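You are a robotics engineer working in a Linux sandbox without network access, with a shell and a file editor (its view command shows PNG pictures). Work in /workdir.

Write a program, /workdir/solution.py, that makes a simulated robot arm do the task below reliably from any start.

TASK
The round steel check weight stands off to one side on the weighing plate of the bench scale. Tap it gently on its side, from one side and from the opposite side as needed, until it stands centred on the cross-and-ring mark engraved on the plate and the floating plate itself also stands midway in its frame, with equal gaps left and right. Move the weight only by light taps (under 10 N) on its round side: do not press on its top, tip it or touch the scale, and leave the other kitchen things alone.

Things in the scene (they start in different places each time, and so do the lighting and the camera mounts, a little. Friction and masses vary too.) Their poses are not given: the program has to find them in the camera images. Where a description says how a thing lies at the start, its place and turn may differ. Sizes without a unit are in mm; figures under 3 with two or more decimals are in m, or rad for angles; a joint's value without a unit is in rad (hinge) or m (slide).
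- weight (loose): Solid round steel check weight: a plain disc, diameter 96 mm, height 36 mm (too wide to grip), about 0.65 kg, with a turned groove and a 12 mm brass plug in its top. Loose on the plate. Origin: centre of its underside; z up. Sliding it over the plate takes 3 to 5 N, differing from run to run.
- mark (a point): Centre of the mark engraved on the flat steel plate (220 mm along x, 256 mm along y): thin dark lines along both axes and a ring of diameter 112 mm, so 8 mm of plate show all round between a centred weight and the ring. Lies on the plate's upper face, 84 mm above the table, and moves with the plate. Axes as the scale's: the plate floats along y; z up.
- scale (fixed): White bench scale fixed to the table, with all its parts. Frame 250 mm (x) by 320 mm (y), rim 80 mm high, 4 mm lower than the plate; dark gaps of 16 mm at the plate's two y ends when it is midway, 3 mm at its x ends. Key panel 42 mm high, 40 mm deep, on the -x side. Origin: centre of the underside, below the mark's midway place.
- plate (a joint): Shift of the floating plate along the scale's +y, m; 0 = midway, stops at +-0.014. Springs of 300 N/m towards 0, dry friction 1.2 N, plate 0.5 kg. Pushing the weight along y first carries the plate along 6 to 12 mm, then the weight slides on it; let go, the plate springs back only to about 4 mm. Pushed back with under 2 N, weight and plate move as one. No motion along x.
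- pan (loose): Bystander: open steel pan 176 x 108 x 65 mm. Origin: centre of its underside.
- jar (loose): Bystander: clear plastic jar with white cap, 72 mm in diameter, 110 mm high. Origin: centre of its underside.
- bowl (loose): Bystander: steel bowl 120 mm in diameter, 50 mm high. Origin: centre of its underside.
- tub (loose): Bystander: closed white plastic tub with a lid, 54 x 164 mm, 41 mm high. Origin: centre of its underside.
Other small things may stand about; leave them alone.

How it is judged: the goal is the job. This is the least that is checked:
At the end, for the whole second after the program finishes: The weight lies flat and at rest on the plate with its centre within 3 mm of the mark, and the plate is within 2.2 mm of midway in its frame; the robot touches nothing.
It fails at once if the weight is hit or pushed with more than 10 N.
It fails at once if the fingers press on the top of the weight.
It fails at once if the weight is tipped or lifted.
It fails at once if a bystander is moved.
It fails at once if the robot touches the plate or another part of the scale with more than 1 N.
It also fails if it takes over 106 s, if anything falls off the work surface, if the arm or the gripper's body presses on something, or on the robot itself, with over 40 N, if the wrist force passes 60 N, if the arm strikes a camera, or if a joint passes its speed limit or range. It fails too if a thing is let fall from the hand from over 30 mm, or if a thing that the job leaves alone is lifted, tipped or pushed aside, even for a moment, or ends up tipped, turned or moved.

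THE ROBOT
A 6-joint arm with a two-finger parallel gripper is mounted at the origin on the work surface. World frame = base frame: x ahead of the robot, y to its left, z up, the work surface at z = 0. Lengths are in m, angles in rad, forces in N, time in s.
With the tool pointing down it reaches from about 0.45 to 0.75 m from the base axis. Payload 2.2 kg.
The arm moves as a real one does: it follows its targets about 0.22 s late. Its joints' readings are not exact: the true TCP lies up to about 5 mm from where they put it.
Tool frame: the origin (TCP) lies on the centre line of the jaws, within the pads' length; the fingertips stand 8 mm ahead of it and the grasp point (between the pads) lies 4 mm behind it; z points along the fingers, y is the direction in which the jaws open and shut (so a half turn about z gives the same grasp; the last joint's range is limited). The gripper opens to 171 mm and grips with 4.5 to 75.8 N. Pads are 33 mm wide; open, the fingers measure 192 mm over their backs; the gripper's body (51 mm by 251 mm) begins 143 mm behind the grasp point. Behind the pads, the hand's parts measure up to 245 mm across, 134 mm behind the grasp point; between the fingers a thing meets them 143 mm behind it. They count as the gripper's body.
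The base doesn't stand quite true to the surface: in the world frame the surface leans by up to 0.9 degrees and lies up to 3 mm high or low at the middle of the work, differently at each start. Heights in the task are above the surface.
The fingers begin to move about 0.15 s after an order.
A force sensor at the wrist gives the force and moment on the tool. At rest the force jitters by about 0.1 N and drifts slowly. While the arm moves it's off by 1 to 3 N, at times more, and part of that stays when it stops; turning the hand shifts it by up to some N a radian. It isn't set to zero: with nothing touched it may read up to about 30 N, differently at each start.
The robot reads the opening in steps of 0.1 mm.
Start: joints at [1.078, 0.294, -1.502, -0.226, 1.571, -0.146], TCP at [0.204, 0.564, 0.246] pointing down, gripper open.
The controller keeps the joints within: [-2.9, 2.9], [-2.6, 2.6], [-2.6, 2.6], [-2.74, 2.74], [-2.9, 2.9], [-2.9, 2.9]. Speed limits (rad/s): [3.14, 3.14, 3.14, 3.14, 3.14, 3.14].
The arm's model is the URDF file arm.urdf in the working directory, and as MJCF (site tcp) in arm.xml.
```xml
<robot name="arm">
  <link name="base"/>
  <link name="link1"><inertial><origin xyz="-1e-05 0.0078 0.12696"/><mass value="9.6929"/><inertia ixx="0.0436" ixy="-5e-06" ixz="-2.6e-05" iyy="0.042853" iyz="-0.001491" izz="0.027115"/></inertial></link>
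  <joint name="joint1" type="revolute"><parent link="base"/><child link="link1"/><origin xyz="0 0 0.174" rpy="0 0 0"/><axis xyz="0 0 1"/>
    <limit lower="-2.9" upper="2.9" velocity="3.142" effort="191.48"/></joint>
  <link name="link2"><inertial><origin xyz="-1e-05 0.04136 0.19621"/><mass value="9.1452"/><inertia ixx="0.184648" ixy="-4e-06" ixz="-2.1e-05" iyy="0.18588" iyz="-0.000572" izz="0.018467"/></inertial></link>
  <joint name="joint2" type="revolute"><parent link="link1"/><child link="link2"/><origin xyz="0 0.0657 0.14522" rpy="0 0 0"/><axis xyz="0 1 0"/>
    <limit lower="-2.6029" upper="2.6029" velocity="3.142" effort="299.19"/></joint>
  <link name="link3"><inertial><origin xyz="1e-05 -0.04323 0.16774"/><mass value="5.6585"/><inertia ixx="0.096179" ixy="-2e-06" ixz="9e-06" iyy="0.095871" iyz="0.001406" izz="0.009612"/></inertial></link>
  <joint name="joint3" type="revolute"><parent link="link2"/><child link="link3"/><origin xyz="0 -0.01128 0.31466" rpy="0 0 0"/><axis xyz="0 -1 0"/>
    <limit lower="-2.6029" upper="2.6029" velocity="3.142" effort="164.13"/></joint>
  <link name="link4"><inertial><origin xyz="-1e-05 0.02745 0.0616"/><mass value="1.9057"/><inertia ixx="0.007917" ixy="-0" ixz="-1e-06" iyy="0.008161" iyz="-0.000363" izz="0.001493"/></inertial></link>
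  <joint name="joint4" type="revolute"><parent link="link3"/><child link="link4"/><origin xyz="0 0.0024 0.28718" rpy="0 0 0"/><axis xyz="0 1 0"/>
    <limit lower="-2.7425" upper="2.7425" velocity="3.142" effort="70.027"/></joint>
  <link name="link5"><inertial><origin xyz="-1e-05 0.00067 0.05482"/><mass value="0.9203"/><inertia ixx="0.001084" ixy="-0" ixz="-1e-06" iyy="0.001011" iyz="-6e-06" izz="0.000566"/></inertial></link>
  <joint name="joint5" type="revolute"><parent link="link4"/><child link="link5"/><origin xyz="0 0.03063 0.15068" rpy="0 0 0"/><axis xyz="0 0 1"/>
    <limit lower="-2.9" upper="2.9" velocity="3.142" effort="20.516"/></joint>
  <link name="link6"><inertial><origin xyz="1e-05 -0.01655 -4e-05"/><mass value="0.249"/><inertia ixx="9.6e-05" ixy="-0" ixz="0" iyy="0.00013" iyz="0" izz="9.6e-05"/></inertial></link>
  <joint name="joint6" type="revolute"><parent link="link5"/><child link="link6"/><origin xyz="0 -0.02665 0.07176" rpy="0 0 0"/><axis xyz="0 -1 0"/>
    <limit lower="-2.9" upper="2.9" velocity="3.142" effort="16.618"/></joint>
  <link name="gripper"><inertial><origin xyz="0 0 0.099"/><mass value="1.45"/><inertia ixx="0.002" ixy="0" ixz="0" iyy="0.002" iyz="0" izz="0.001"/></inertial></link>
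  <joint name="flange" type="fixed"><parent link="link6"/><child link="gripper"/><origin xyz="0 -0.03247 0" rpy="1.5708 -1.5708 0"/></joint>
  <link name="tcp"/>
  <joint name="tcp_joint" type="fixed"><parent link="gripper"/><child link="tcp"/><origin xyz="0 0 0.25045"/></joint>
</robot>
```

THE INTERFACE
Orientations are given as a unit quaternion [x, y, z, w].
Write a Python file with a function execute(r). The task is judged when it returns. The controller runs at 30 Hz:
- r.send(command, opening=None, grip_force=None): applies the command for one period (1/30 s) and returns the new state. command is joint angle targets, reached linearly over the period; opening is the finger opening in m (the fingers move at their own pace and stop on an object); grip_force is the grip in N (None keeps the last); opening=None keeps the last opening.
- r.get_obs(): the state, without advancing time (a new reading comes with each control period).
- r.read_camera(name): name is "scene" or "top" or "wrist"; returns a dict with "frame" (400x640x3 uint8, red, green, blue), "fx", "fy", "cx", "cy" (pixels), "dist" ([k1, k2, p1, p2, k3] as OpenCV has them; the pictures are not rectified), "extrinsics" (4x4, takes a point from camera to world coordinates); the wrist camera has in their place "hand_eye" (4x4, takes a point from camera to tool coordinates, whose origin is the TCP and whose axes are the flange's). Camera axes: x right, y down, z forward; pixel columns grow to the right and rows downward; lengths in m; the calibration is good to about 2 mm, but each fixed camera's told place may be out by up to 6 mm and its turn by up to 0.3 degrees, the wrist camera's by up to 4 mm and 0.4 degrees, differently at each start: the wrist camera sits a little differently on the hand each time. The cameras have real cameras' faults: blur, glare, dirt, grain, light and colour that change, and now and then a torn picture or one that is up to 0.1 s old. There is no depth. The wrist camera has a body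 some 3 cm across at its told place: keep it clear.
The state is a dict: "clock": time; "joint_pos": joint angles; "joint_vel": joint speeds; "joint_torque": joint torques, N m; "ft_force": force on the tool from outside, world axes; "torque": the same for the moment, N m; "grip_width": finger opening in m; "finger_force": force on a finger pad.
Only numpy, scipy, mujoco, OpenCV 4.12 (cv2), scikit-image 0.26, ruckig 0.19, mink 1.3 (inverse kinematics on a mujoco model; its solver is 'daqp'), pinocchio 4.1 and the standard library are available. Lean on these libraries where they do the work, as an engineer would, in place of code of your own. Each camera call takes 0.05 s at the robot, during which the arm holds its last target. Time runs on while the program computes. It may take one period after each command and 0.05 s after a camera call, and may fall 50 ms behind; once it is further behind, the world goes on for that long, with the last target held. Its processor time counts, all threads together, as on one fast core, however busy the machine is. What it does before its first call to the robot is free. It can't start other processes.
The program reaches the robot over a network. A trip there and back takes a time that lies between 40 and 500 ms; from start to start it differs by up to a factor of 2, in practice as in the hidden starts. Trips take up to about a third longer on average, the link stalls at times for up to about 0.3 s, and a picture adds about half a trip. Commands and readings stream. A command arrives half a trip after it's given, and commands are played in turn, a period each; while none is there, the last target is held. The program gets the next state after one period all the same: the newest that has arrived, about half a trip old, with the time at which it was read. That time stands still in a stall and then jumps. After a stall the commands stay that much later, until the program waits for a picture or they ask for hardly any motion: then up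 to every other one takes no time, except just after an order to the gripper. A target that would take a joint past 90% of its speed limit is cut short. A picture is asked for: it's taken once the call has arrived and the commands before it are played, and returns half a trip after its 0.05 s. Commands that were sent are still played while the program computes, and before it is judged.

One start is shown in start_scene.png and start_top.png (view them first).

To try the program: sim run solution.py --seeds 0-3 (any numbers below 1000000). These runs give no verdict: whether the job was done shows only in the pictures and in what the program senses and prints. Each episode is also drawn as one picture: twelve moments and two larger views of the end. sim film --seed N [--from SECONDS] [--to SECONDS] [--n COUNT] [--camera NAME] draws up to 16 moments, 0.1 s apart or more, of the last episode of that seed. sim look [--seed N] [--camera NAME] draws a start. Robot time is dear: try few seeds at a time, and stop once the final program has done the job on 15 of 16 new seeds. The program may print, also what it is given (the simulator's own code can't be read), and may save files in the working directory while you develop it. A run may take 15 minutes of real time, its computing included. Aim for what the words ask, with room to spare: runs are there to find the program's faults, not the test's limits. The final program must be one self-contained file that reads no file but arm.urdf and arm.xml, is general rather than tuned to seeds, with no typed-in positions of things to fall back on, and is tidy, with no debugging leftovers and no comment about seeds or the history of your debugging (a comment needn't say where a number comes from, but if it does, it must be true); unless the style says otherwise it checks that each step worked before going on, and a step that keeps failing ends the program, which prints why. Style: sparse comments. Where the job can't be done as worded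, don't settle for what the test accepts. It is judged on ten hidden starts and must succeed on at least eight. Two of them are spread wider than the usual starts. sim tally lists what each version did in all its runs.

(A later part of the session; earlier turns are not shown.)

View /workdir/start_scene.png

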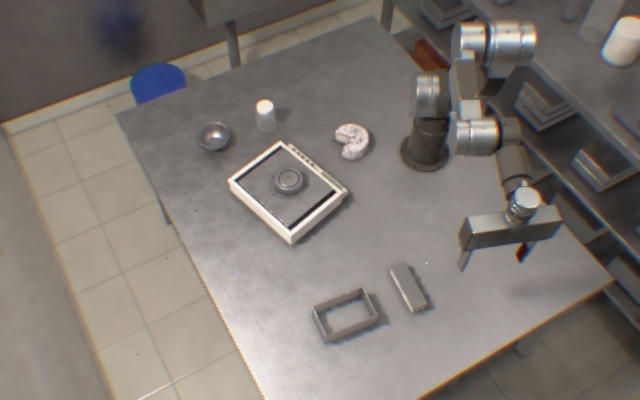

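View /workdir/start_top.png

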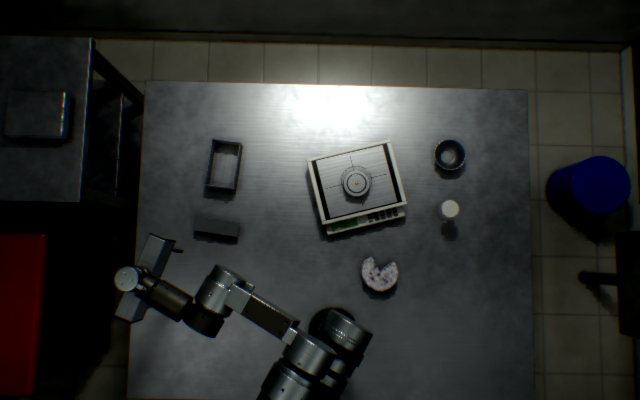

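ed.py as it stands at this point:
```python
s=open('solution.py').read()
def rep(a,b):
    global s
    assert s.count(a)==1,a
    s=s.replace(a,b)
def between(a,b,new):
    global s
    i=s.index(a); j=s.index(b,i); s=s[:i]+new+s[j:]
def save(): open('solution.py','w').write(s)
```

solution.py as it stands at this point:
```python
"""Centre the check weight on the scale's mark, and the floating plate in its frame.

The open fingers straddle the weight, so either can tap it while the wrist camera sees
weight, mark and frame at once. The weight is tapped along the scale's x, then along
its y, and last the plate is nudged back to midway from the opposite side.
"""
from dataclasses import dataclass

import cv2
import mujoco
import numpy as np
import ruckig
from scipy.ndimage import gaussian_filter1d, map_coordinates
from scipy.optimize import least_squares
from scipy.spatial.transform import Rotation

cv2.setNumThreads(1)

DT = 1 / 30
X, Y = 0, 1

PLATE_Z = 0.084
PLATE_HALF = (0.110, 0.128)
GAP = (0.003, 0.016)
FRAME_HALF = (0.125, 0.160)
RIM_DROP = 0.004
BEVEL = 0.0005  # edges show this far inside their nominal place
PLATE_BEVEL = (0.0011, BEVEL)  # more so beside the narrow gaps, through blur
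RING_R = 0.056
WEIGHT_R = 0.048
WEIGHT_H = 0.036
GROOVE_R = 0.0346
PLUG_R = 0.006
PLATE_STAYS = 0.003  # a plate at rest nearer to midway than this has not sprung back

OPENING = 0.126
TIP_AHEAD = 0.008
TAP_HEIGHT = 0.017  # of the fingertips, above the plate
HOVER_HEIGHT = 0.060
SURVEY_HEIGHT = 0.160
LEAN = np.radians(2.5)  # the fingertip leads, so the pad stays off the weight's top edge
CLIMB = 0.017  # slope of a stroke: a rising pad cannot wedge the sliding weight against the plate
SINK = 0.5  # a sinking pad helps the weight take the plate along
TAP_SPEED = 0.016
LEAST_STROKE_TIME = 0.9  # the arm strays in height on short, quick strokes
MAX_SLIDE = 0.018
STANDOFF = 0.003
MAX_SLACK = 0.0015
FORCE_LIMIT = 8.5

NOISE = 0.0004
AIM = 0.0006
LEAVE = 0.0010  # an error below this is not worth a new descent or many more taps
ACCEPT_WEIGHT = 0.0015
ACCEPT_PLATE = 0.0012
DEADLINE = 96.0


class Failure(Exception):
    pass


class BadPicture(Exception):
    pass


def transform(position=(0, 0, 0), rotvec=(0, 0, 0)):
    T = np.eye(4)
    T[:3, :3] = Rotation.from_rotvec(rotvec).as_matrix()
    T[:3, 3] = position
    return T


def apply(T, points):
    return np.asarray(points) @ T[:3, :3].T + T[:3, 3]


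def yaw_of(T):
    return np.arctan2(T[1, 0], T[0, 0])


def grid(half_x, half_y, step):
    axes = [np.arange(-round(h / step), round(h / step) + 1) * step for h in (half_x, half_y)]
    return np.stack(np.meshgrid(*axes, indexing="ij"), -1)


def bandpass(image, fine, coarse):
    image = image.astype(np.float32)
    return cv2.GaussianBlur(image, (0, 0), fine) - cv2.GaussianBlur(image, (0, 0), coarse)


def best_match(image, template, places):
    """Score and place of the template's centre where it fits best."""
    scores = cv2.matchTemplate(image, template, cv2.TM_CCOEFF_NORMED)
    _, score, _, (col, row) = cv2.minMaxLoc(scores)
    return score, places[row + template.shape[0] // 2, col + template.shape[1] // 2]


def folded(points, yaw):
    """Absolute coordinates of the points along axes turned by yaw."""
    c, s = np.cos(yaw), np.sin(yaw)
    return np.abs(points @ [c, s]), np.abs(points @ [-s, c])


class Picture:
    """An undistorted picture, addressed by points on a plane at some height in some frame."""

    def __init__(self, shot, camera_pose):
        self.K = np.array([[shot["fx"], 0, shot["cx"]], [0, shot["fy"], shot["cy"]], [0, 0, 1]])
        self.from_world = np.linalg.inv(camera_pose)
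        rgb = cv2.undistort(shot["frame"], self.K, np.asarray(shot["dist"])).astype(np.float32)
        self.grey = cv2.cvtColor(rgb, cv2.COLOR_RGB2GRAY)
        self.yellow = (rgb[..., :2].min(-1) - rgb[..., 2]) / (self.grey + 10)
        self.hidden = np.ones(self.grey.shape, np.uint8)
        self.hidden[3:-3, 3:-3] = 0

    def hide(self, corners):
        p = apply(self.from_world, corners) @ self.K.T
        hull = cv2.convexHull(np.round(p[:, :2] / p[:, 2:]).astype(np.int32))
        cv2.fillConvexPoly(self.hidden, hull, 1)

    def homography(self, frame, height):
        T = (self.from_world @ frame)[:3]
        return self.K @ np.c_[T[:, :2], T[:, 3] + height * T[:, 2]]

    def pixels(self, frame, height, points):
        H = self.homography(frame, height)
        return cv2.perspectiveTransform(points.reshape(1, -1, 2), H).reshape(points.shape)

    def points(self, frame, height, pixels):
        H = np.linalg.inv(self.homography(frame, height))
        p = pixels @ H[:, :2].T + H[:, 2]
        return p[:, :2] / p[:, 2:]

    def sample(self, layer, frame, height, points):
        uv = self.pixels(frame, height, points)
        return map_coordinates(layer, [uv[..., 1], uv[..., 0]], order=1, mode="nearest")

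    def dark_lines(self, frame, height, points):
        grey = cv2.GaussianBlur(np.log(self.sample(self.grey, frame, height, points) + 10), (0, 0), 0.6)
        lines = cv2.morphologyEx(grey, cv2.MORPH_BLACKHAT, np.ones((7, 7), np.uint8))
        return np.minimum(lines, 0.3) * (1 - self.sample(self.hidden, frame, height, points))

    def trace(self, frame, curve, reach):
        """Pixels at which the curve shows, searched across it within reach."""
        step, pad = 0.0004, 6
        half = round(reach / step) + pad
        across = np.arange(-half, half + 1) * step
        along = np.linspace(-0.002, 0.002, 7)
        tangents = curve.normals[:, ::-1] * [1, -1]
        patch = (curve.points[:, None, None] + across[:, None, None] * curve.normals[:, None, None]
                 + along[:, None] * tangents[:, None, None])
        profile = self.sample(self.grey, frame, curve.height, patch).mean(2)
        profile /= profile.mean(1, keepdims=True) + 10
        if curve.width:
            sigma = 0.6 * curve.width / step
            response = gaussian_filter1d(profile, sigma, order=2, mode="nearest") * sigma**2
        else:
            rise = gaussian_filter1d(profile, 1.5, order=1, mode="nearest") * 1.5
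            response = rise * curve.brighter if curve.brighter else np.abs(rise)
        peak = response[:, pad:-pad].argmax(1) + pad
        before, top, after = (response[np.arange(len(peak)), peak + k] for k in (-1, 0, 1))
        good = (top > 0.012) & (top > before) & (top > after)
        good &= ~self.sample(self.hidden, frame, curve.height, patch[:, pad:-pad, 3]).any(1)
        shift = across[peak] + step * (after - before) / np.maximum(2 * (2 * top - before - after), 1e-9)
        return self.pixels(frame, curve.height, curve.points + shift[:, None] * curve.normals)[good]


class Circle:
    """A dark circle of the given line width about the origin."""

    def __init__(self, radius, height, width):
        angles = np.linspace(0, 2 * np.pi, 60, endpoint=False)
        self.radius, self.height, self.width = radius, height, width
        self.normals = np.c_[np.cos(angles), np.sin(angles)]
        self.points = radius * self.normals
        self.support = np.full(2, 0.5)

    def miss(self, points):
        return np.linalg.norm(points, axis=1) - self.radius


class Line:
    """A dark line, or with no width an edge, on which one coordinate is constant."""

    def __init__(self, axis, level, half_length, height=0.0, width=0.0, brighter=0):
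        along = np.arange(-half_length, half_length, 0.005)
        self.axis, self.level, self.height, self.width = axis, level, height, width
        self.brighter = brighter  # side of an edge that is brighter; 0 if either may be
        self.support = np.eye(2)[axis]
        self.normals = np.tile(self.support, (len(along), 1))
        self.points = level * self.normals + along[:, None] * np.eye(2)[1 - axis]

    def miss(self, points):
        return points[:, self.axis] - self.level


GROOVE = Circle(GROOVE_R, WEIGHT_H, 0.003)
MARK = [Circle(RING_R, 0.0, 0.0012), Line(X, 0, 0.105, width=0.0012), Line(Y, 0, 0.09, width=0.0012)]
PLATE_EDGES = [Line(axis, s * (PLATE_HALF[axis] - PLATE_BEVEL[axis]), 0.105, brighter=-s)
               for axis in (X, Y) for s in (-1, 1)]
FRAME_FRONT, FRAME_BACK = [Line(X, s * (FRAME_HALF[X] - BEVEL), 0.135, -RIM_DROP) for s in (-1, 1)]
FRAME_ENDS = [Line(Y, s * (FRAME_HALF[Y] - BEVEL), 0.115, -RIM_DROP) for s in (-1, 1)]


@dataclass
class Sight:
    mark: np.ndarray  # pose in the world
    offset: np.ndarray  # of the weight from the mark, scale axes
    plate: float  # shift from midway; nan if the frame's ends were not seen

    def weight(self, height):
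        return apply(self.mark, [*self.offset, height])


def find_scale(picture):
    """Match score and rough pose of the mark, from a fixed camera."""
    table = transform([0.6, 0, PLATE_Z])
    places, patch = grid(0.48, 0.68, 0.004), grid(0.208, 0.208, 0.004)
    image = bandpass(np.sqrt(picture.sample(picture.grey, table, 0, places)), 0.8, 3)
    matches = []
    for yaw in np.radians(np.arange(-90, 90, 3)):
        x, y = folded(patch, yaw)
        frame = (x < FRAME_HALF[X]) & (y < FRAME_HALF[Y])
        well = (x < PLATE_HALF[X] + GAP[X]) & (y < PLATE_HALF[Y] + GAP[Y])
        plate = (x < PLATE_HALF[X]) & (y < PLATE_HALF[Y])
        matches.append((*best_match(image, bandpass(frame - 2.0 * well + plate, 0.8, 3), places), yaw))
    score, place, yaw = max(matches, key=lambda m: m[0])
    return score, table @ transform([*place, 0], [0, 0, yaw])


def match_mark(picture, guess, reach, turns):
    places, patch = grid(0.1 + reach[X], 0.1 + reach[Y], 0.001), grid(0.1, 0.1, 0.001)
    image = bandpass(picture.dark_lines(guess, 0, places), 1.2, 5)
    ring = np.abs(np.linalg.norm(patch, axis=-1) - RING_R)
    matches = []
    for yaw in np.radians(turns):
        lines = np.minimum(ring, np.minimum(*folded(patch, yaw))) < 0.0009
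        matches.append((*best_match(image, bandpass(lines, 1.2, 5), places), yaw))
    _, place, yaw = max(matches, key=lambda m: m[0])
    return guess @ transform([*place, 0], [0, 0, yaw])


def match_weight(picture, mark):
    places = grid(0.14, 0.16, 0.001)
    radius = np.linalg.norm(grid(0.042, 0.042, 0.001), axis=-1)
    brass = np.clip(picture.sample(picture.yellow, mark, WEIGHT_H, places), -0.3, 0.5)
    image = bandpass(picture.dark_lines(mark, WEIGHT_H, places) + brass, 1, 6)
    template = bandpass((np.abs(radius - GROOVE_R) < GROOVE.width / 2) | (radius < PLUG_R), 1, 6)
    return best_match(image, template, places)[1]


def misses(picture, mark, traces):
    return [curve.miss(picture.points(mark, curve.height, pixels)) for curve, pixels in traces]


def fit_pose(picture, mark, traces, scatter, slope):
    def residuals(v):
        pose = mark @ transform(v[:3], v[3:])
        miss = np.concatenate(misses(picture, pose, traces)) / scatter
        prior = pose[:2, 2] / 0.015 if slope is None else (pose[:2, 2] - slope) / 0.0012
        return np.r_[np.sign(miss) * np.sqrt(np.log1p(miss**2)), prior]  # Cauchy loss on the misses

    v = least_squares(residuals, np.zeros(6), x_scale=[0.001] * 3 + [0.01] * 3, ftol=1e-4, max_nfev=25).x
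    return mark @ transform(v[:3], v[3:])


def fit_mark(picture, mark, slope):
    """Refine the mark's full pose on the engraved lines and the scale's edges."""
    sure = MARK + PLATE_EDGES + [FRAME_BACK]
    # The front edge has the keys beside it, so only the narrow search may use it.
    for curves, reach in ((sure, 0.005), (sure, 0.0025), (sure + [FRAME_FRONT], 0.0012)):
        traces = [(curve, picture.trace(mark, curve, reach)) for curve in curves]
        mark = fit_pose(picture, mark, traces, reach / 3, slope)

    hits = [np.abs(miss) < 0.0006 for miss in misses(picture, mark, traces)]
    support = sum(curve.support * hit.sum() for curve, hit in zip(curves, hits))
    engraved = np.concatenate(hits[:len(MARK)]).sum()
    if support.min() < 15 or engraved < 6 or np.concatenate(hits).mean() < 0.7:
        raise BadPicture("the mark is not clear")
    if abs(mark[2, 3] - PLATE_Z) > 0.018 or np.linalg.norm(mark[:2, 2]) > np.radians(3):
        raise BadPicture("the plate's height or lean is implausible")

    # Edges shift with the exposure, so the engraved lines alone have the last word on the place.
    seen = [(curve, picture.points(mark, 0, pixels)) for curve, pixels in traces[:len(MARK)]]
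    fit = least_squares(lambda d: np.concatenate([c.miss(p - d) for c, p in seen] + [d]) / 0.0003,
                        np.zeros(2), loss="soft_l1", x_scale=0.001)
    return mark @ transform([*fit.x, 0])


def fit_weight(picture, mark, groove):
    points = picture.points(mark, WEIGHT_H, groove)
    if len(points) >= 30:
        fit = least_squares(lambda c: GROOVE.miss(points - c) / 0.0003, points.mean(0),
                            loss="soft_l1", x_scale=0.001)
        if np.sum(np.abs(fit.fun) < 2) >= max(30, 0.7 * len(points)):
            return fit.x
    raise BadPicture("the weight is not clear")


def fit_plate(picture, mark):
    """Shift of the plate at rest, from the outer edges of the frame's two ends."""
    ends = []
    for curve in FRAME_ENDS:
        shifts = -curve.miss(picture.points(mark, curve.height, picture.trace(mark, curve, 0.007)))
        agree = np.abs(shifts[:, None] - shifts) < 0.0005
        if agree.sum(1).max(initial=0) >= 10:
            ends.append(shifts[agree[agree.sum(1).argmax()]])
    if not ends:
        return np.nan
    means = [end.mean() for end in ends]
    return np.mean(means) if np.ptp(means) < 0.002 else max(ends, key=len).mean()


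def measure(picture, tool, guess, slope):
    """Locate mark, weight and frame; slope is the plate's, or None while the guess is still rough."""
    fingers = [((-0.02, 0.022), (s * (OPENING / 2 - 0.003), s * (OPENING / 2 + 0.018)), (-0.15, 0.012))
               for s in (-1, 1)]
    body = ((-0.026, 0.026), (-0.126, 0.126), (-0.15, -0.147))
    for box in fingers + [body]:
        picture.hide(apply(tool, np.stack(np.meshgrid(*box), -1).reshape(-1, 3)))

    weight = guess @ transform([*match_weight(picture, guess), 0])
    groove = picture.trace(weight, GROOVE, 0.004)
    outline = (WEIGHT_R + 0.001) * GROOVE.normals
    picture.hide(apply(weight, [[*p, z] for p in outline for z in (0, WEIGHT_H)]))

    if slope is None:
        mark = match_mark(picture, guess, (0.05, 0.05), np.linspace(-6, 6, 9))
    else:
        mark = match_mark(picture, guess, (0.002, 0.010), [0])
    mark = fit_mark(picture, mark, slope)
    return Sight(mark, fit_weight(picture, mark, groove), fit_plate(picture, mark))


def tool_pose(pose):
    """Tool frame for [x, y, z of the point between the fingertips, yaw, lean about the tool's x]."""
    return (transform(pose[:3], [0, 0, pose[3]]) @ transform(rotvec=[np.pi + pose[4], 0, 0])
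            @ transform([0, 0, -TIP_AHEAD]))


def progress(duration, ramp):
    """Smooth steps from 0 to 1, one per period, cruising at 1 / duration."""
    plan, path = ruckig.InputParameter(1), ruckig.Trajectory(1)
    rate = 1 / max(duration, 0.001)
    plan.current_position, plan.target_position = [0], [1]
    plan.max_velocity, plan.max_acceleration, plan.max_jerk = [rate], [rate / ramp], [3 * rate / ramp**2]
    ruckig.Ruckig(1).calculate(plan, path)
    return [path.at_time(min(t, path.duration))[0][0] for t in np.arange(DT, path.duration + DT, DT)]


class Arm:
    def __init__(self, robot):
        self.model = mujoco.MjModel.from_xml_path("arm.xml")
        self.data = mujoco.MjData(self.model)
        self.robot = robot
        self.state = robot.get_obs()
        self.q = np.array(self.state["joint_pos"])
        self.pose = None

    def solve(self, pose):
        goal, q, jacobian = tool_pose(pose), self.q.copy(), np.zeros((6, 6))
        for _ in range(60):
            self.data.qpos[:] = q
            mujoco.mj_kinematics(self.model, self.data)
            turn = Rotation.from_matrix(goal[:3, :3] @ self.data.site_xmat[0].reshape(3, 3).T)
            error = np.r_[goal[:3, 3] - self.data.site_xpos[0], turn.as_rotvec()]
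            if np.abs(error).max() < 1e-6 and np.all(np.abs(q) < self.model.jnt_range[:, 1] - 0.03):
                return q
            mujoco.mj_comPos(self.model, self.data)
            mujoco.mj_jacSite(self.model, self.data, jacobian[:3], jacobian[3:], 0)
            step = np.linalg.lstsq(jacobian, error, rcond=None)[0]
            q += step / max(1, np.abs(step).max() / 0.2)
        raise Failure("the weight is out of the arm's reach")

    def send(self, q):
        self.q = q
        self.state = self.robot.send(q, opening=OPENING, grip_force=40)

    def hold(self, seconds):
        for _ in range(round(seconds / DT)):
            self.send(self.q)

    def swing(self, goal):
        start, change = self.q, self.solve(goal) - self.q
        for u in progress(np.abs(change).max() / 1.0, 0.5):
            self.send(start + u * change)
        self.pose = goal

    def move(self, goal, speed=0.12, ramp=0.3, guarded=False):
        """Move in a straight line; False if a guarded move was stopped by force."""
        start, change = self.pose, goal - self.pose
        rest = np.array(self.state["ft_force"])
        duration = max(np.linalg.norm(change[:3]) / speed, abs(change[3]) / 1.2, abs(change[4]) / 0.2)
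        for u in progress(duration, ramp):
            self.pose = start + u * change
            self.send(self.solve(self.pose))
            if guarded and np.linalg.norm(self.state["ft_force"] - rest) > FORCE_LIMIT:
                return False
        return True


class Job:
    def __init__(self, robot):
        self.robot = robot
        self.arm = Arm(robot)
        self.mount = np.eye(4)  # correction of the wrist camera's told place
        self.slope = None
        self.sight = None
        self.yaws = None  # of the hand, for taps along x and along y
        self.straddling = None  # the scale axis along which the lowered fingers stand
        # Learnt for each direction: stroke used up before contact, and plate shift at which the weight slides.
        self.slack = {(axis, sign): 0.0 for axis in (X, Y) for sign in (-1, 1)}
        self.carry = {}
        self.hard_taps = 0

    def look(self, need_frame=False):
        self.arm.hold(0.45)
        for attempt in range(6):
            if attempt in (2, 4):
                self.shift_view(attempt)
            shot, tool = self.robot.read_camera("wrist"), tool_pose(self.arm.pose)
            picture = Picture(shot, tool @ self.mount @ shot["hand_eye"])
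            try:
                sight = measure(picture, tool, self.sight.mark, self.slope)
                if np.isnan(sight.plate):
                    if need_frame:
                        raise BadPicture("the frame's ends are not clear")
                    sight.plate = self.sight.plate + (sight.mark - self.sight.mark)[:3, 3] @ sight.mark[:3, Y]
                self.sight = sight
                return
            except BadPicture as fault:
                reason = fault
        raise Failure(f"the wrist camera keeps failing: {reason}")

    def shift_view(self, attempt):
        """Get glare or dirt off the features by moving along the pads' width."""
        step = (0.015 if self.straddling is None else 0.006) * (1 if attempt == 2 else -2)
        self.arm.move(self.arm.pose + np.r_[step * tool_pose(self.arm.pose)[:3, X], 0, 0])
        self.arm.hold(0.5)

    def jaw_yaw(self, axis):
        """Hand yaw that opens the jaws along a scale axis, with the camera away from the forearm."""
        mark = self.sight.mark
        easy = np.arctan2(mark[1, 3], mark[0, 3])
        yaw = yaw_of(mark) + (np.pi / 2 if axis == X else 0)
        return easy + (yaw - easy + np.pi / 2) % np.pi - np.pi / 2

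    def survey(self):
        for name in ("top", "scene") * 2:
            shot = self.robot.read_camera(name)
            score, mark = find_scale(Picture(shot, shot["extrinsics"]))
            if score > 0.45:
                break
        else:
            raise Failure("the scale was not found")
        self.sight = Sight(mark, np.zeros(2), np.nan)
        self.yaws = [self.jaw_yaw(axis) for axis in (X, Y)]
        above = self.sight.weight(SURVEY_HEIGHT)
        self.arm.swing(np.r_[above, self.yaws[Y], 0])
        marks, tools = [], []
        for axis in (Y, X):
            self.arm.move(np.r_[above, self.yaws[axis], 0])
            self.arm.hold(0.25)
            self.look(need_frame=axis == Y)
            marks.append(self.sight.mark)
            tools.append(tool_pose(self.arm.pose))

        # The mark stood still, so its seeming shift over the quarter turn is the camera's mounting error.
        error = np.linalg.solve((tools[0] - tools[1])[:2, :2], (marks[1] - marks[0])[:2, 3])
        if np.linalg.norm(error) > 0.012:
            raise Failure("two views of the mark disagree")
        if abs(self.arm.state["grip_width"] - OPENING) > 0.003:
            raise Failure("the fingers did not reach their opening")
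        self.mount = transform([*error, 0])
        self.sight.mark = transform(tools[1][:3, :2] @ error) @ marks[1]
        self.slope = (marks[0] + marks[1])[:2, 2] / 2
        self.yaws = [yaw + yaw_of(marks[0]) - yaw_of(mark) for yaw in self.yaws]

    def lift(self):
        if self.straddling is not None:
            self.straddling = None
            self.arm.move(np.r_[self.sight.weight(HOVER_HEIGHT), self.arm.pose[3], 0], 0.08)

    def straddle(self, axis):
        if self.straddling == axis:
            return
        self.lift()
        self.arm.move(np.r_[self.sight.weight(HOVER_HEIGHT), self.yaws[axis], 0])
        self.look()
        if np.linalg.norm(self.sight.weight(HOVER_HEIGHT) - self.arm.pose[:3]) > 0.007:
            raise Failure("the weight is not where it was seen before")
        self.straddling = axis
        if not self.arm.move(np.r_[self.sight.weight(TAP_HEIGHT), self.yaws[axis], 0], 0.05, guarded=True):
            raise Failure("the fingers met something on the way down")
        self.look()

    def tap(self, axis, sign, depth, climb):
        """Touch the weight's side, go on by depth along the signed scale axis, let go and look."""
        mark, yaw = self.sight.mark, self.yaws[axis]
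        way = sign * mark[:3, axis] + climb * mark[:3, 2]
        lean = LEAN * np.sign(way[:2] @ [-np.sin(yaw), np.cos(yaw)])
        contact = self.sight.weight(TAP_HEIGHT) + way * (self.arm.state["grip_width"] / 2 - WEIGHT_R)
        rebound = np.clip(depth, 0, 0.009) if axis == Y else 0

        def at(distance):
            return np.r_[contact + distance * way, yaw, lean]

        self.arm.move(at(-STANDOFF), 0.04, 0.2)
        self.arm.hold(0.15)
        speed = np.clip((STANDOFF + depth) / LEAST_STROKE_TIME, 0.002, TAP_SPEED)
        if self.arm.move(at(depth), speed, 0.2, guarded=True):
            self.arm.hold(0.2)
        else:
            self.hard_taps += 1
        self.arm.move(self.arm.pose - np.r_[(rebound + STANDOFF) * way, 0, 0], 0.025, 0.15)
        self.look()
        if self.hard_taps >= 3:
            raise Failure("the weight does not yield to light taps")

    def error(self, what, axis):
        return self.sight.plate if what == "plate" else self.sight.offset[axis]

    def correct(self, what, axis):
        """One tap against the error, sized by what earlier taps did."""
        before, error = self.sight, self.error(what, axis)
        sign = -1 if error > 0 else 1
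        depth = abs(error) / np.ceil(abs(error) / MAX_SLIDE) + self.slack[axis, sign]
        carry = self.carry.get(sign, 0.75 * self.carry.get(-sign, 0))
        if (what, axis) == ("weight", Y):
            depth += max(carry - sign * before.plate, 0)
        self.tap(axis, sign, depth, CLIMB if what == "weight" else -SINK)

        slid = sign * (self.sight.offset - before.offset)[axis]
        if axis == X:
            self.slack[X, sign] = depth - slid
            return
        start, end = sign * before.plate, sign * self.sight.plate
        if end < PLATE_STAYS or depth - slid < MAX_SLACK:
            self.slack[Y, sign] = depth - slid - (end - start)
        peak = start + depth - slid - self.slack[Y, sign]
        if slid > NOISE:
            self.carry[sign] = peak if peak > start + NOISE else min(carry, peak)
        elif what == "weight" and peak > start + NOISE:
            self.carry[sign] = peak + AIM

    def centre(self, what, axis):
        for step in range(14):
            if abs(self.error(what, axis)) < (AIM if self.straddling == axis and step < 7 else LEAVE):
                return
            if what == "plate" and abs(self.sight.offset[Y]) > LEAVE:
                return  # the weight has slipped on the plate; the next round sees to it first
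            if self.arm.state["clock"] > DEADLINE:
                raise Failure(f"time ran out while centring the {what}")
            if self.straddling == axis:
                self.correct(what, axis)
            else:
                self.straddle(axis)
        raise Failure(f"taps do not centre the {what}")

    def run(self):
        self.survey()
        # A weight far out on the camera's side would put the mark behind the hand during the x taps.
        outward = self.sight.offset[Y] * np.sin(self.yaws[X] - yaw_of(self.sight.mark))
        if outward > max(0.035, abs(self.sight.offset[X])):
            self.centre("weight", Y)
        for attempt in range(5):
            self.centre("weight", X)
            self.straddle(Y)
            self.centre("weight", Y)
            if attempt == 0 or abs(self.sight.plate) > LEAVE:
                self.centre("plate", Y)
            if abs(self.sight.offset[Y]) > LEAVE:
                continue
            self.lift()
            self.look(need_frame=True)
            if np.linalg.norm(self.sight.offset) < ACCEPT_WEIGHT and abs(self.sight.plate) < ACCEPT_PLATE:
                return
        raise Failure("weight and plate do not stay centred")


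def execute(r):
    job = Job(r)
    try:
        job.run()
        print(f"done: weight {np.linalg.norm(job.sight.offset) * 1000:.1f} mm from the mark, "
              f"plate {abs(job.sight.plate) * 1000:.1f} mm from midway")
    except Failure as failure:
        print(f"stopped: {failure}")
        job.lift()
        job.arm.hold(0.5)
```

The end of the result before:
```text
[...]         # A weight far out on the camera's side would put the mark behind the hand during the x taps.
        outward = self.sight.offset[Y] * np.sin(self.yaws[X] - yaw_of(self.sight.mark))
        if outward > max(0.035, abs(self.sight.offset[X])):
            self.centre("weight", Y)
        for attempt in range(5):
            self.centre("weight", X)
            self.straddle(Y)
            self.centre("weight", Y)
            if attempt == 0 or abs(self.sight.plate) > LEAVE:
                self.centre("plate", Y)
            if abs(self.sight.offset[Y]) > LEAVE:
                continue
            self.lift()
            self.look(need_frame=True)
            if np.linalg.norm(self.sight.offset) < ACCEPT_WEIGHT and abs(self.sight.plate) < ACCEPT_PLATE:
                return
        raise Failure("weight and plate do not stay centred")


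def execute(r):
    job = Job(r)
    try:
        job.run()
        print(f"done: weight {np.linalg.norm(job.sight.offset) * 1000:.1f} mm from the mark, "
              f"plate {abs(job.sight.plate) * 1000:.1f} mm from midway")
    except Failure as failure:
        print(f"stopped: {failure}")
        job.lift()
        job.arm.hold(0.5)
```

```bash
cd /workdir; python3 - <<'E'
from ed import *
rep('''        way = sign * mark[:3, axis] + climb * mark[:3, 2]
''','''        level = sign * mark[:3, axis]
        way = level + climb * mark[:3, 2]
''')
rep("(TAP_HEIGHT) + way * (","(TAP_HEIGHT) + level * (")
rep("TAP_HEIGHT = 0.017  # of the fingertips, above the plate","TAP_HEIGHT = 0.018  # of the point between the fingertips, above the plate")
rep("+ self.slack[axis, sign]\n","+ np.clip(self.slack[axis, sign], -0.002, 0.004)\n")
rep("max(carry - sign * before.plate, 0)","max(min(carry, PLATE_TRAVEL) - sign * before.plate, 0)")
rep("PLATE_STAYS =","PLATE_TRAVEL = 0.014\nPLATE_STAYS =")
import ed; ed.s=ed.s.replace("MAX_SLACK","USUAL_SLACK")
rep("DEADLINE = 96.0","DEADLINE = 94.0")
between('        for name in ("top"','            if score >','''        for _ in range(3):
            shots = [self.robot.read_camera(name) for name in ("top", "scene")]
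            score, mark = max((find_scale(Picture(s, s["extrinsics"])) for s in shots), key=lambda m: m[0])
''')
rep("        self.arm.swing(","        radius = np.linalg.norm(above[:2])\n        above[:2] *= np.clip(radius, *REACH) / radius\n        self.arm.swing(")
rep("OPENING = 0.126","REACH = (0.45, 0.75)\nOPENING = 0.126")
save()
E
python3 - <<'E'
from solution import *
class R:
    def get_obs(s): return {'joint_pos':[1.078, 0.294, -1.502, -0.226, 1.571, -0.146]}
a=Arm(R()); bad=0; zmin=1; n=0
for r in (.45,.55,.65,.75):
  for az in np.linspace(-.7,.7,7):
    for dy in np.linspace(-1.5,1.5,7):
        n+=1
        try:
            q=a.solve(np.r_[r*np.cos(az),r*np.sin(az),.244,az+dy,0]); assert q[2]<0 and abs(q[4]-1.571)<.01
            for u in np.linspace(0,1,10): a.data.qpos[:]=a.q+u*(q-a.q); mujoco.mj_kinematics(a.model,a.data); zmin=min(zmin,a.data.site_xpos[0,2])
        except (Failure,AssertionError): bad+=1; print(r,az,dy)
print(n,bad,zmin)
E
sim run solution.py --seeds 100-103
```

```text
0.45 -0.7 -1.5
0.45 -0.4666666666666667 -1.5
0.55 -0.7 -1.5
0.55 -0.4666666666666667 -1.5
0.65 -0.7 -1.5
0.65 -0.4666666666666667 -1.5
0.75 -0.7 -1.5
0.75 -0.4666666666666667 -1.5
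196 8 0.2468572350207085
seed 100: ran (30.67 s, 0.23 s of it while the program computed)
  peaks (forces smoothed over 0.04 s; joint_speed as a share of its limit): {'wrist_N': 3.71, 'joint_speed': 0.38}
  printed:
    done: weight 0.7 mm from the mark, plate 0.5 mm from midway
seed 101: ran (50.58 s, 0.24 s of it while the program computed)
  peaks (forces smoothed over 0.04 s; joint_speed as a share of its limit): {'wrist_N': 2.44, 'joint_speed': 0.4}
  printed:
    done: weight 0.2 mm from the mark, plate 0.0 mm from midway
seed 102: ran (43.69 s, 0.25 s of it while the program computed)
  peaks (forces smoothed over 0.04 s; joint_speed as a share of its limit): {'wrist_N': 1.87, 'joint_speed': 0.38}
  printed:
    done: weight 0.9 mm from the mark, plate 0.1 mm from midway
seed 103: ran (46.76 s, 0.25 s of it while the program computed)
  peaks (forces smoothed over 0.04 s; joint_speed as a share of its limit): {'wrist_N': 1.91, 'joint_speed': 0.41}
  printed:
    done: weight 0.6 mm from the mark, plate 0.5 mm from midway
seed 100 drawn, picture: /workdir/pics/film_20_100.png
seed 101 drawn, picture: /workdir/pics/film_20_101.png
seed 102 drawn, picture: /workdir/pics/film_20_102.png
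seed 103 drawn, picture: /workdir/pics/film_20_103.png
4 run
```

```bash
cd /workdir; sim run solution.py --seeds 104-109 | grep -v drawn; cat > ends.py <<'E'
import cv2,numpy as np,glob,sys
I=[]
for s in range(int(sys.argv[1]),int(sys.argv[2])+1):
    im=cv2.imread(sorted(glob.glob(f'pics/film_*_{s}.png'))[-1]); w=im[675:1085,:600].copy(); cv2.putText(w,str(s),(5,400),0,.8,(0,255,255),2)
    I.append(np.vstack([w,np.hstack([im[:225,:300],im[450:675,900:1200]])]))
while len(I)%4: I.append(I[0]*0)
cv2.imwrite('m.png',np.vstack([np.hstack(I[i:i+4]) for i in range(0,len(I),4)]))
E
python3 ends.py 100 109
```

View /workdir/m.png

```text
seed 104: ran (46.65 s, 0.22 s of it while the program computed)
  peaks (forces smoothed over 0.04 s; joint_speed as a share of its limit): {'wrist_N': 2.2, 'joint_speed': 0.38}
  printed:
    done: weight 0.4 mm from the mark, plate 0.6 mm from midway
seed 105: ran (41.86 s, 0.24 s of it while the program computed)
  peaks (forces smoothed over 0.04 s; joint_speed as a share of its limit): {'wrist_N': 2.36, 'joint_speed': 0.38}
  printed:
    done: weight 0.5 mm from the mark, plate 0.2 mm from midway
seed 106: ran (34.63 s, 0.23 s of it while the program computed)
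  peaks (forces smoothed over 0.04 s; joint_speed as a share of its limit): {'wrist_N': 1.92, 'joint_speed': 0.38}
  printed:
    done: weight 0.7 mm from the mark, plate 0.4 mm from midway
seed 107: ran (34.32 s, 0.25 s of it while the program computed)
  peaks (forces smoothed over 0.04 s; joint_speed as a share of its limit): {'wrist_N': 2.22, 'joint_speed': 0.38}
  printed:
    done: weight 0.2 mm from the mark, plate 0.2 mm from midway
seed 108: ran (35.87 s, 0.27 s of it while the program computed)
  peaks (forces smoothed over 0.04 s; joint_speed as a share of its limit): {'wrist_N': 2.02, 'joint_speed': 0.38}
  printed:
    done: weight 0.5 mm from the mark, plate 0.4 mm from midway
seed 109: ran (49.63 s, 0.25 s of it while the program computed)
  peaks (forces smoothed over 0.04 s; joint_speed as a share of its limit): {'wrist_N': 2.37, 'joint_speed': 0.38}
  printed:
    done: weight 0.5 mm from the mark, plate 0.3 mm from midway
6 run
```

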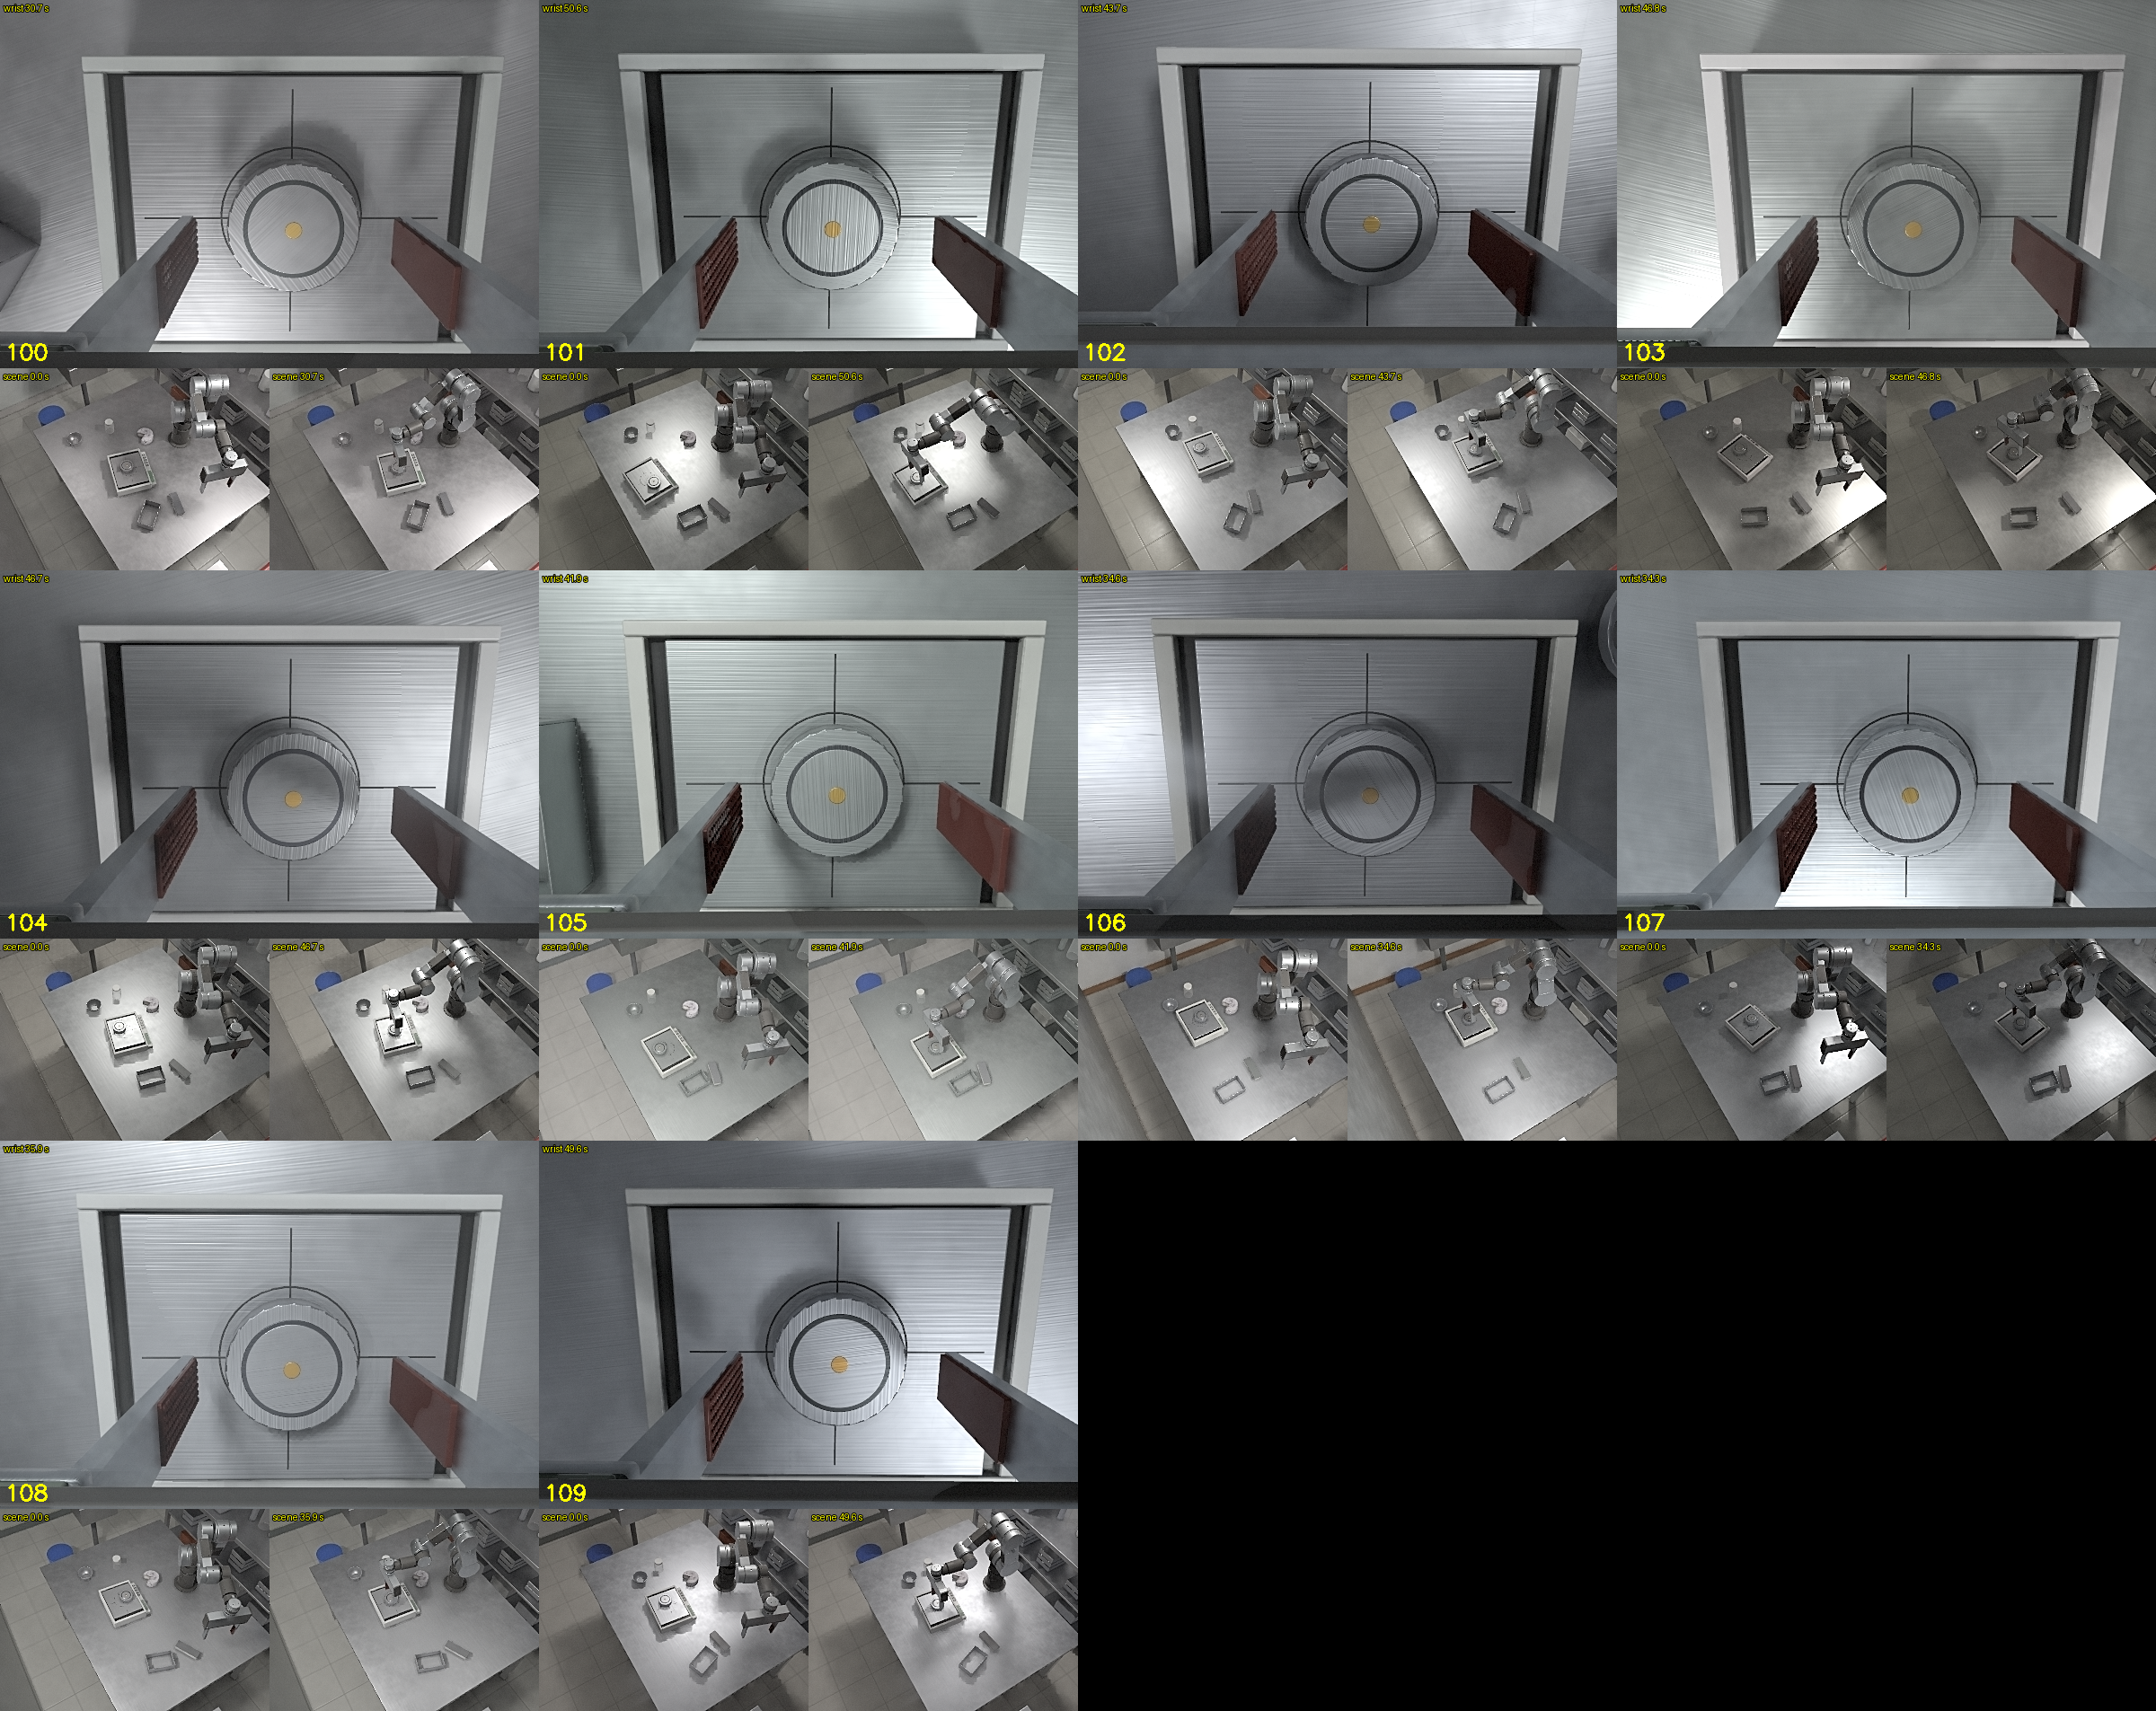

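```bash
cd /workdir; sim run solution.py --seeds 110-115 | grep -v drawn; python3 ends.py 110 115; sim tally | tail -20; python3 mock.py | head -4
```

View /workdir/m.png

```text
seed 110: ran (34.84 s, 0.2 s of it while the program computed)
  peaks (forces smoothed over 0.04 s; joint_speed as a share of its limit): {'wrist_N': 1.91, 'joint_speed': 0.38}
  printed:
    done: weight 0.6 mm from the mark, plate 0.1 mm from midway
seed 111: ran (38.12 s, 0.25 s of it while the program computed)
  peaks (forces smoothed over 0.04 s; joint_speed as a share of its limit): {'wrist_N': 1.96, 'joint_speed': 0.38}
  printed:
    done: weight 0.3 mm from the mark, plate 0.1 mm from midway
seed 112: ran (35.12 s, 0.23 s of it while the program computed)
  peaks (forces smoothed over 0.04 s; joint_speed as a share of its limit): {'wrist_N': 2.21, 'joint_speed': 0.38}
  printed:
    done: weight 0.4 mm from the mark, plate 0.2 mm from midway
seed 113: ran (42.19 s, 0.27 s of it while the program computed)
  peaks (forces smoothed over 0.04 s; joint_speed as a share of its limit): {'wrist_N': 4.45, 'joint_speed': 0.38}
  printed:
    done: weight 0.4 mm from the mark, plate 0.3 mm from midway
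seed 114: ran (34.89 s, 0.23 s of it while the program computed)
  peaks (forces smoothed over 0.04 s; joint_speed as a share of its limit): {'wrist_N': 2.3, 'joint_speed': 0.38}
  printed:
    done: weight 0.7 mm from the mark, plate 0.2 mm from midway
seed 115: ran (42.65 s, 0.18 s of it while the program computed)
  peaks (forces smoothed over 0.04 s; joint_speed as a share of its limit): {'wrist_N': 2.3, 'joint_speed': 0.38}
  printed:
    done: weight 0.4 mm from the mark, plate 0.0 mm from midway
6 run
version 1, p0.py: 1 runs, on seeds 0; peak wrist force 0 N, highest fall 0 mm, largest shift of a thing to be left alone 0 mm
version 2, p1f.py: 3 runs, on seeds 1-3; peak wrist force 1 N, highest fall 0 mm, largest shift of a thing to be left alone 0 mm
version 3, dev.py: 2 runs, on seeds 2-3; peak wrist force 2 N, highest fall 0 mm, largest shift of a thing to be left alone 0 mm
version 4, dev.py: 3 runs, on seeds 0-2; peak wrist force 2 N, highest fall 0 mm, largest shift of a thing to be left alone 0 mm
version 5, dev.py: 4 runs, on seeds 2-5; peak wrist force 2 N, highest fall 0 mm, largest shift of a thing to be left alone 0 mm
version 6, dev.py: 3 runs, on seeds 4,6-7; peak wrist force 5 N, highest fall 0 mm, largest shift of a thing to be left alone 0 mm
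version 7, solution.py as it stands: 16 runs, on seeds 100-115; peak wrist force 4 N, highest fall 0 mm, largest shift of a thing to be left alone 0 mm
0.6 0.9 [ 0.806  1.     9.14  51.069] [19. 83.]
0.9 1.6 [ 1.     1.     5.58  41.616] [11. 64.]
1.6 3 [ 1.     1.     6.906 45.995] [16. 81.]
3 5 [ 0.998  0.998  8.656 53.347] [20. 98.]
```

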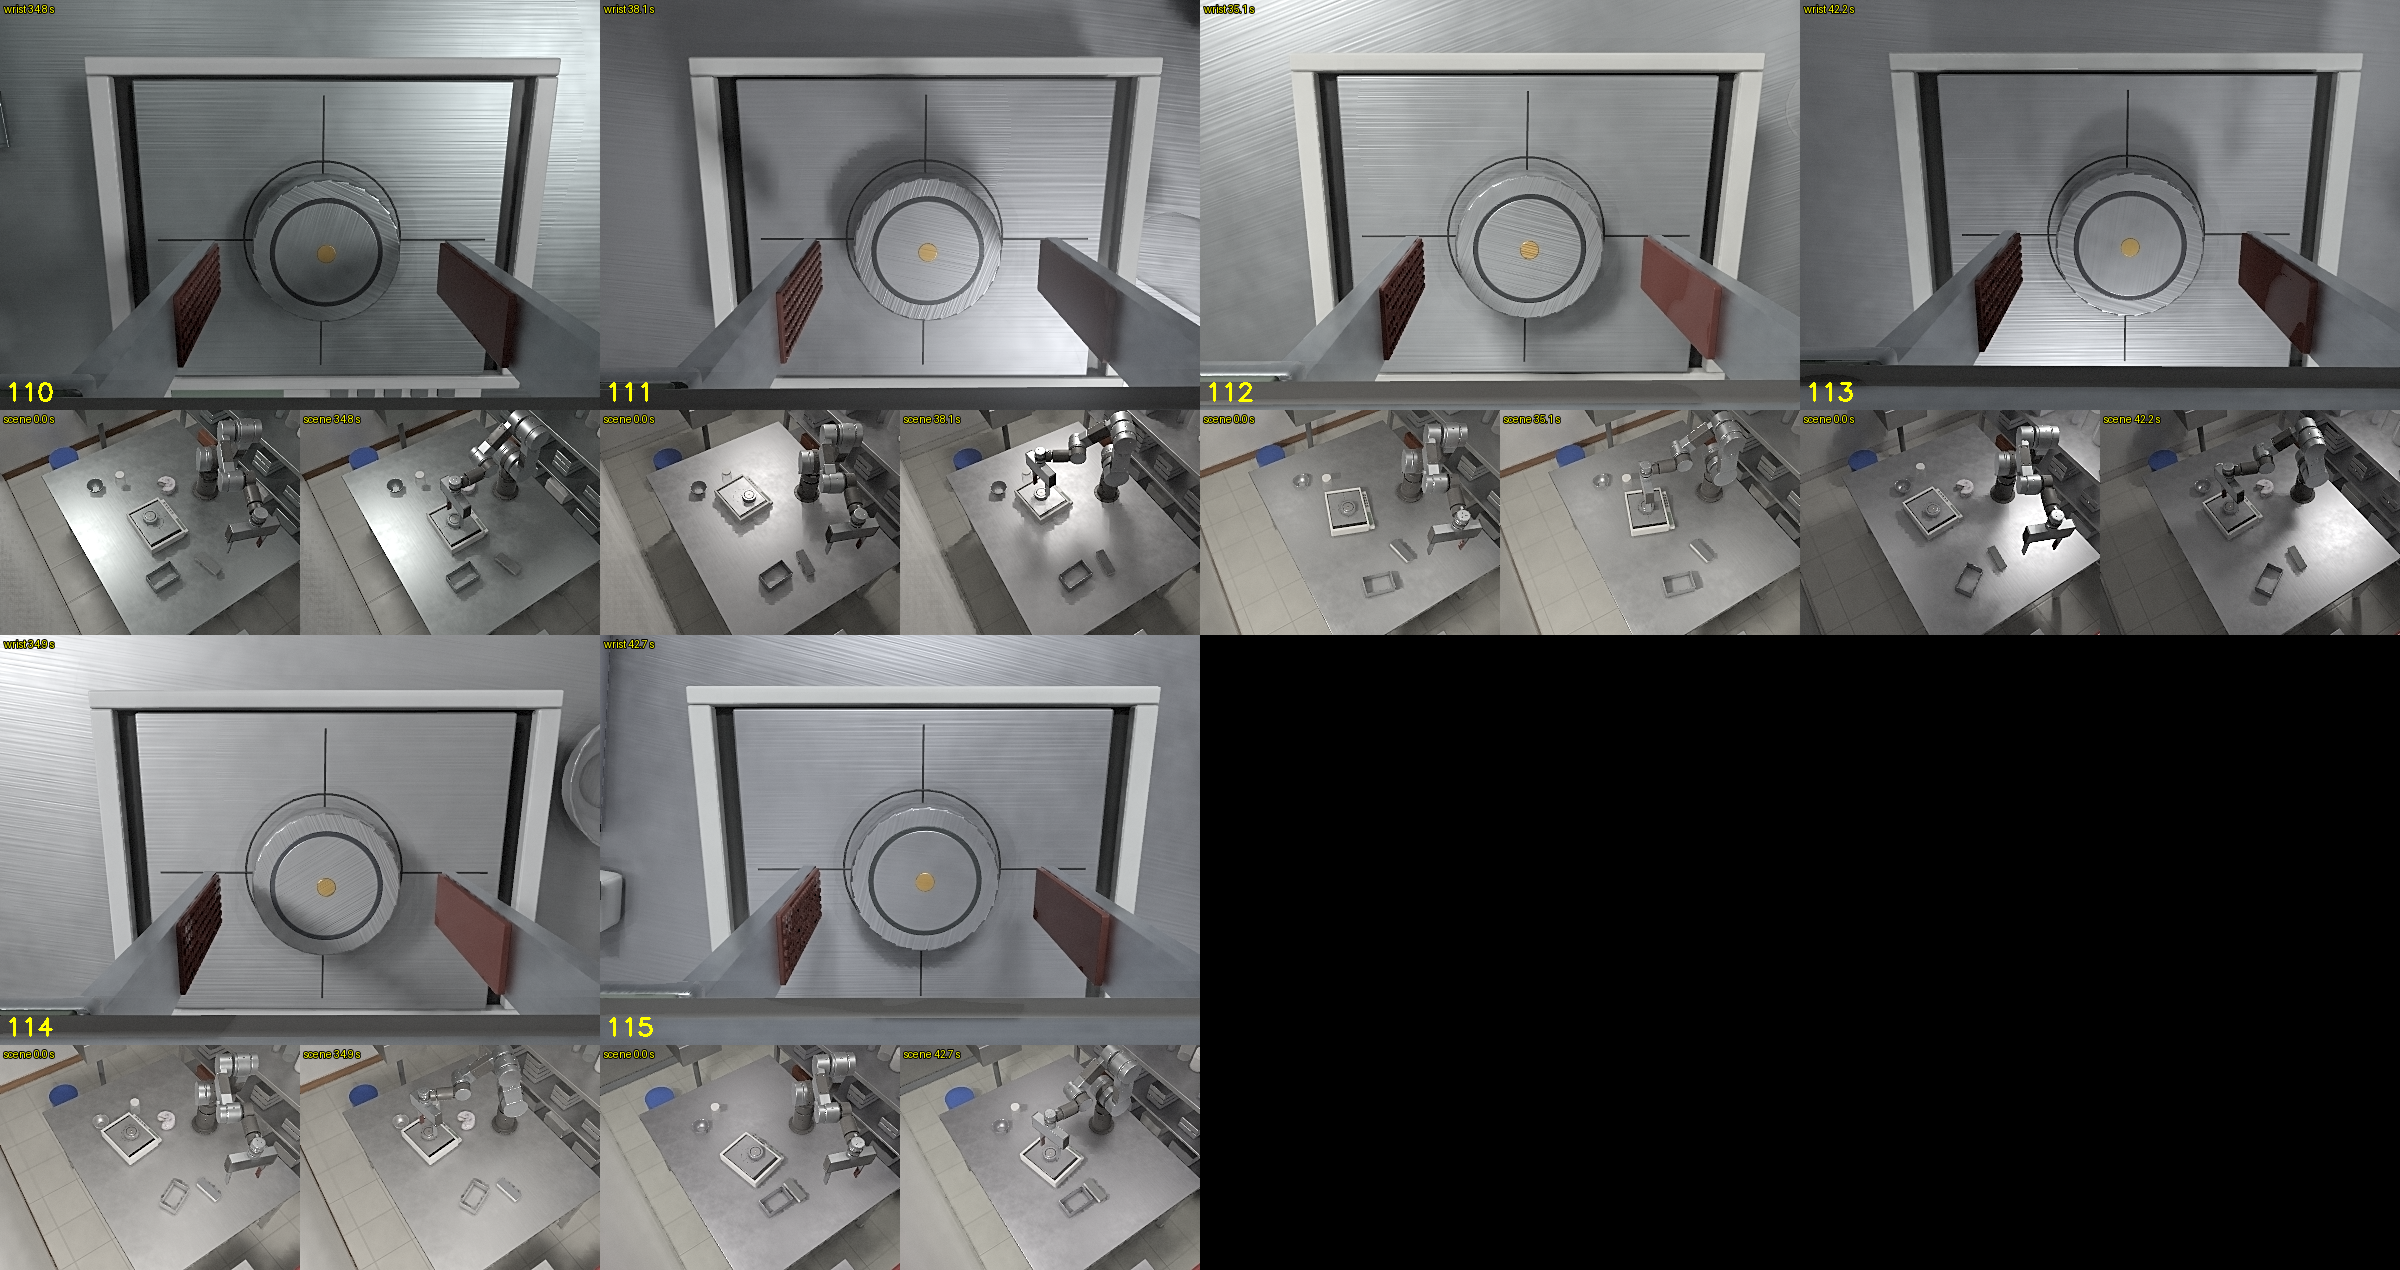

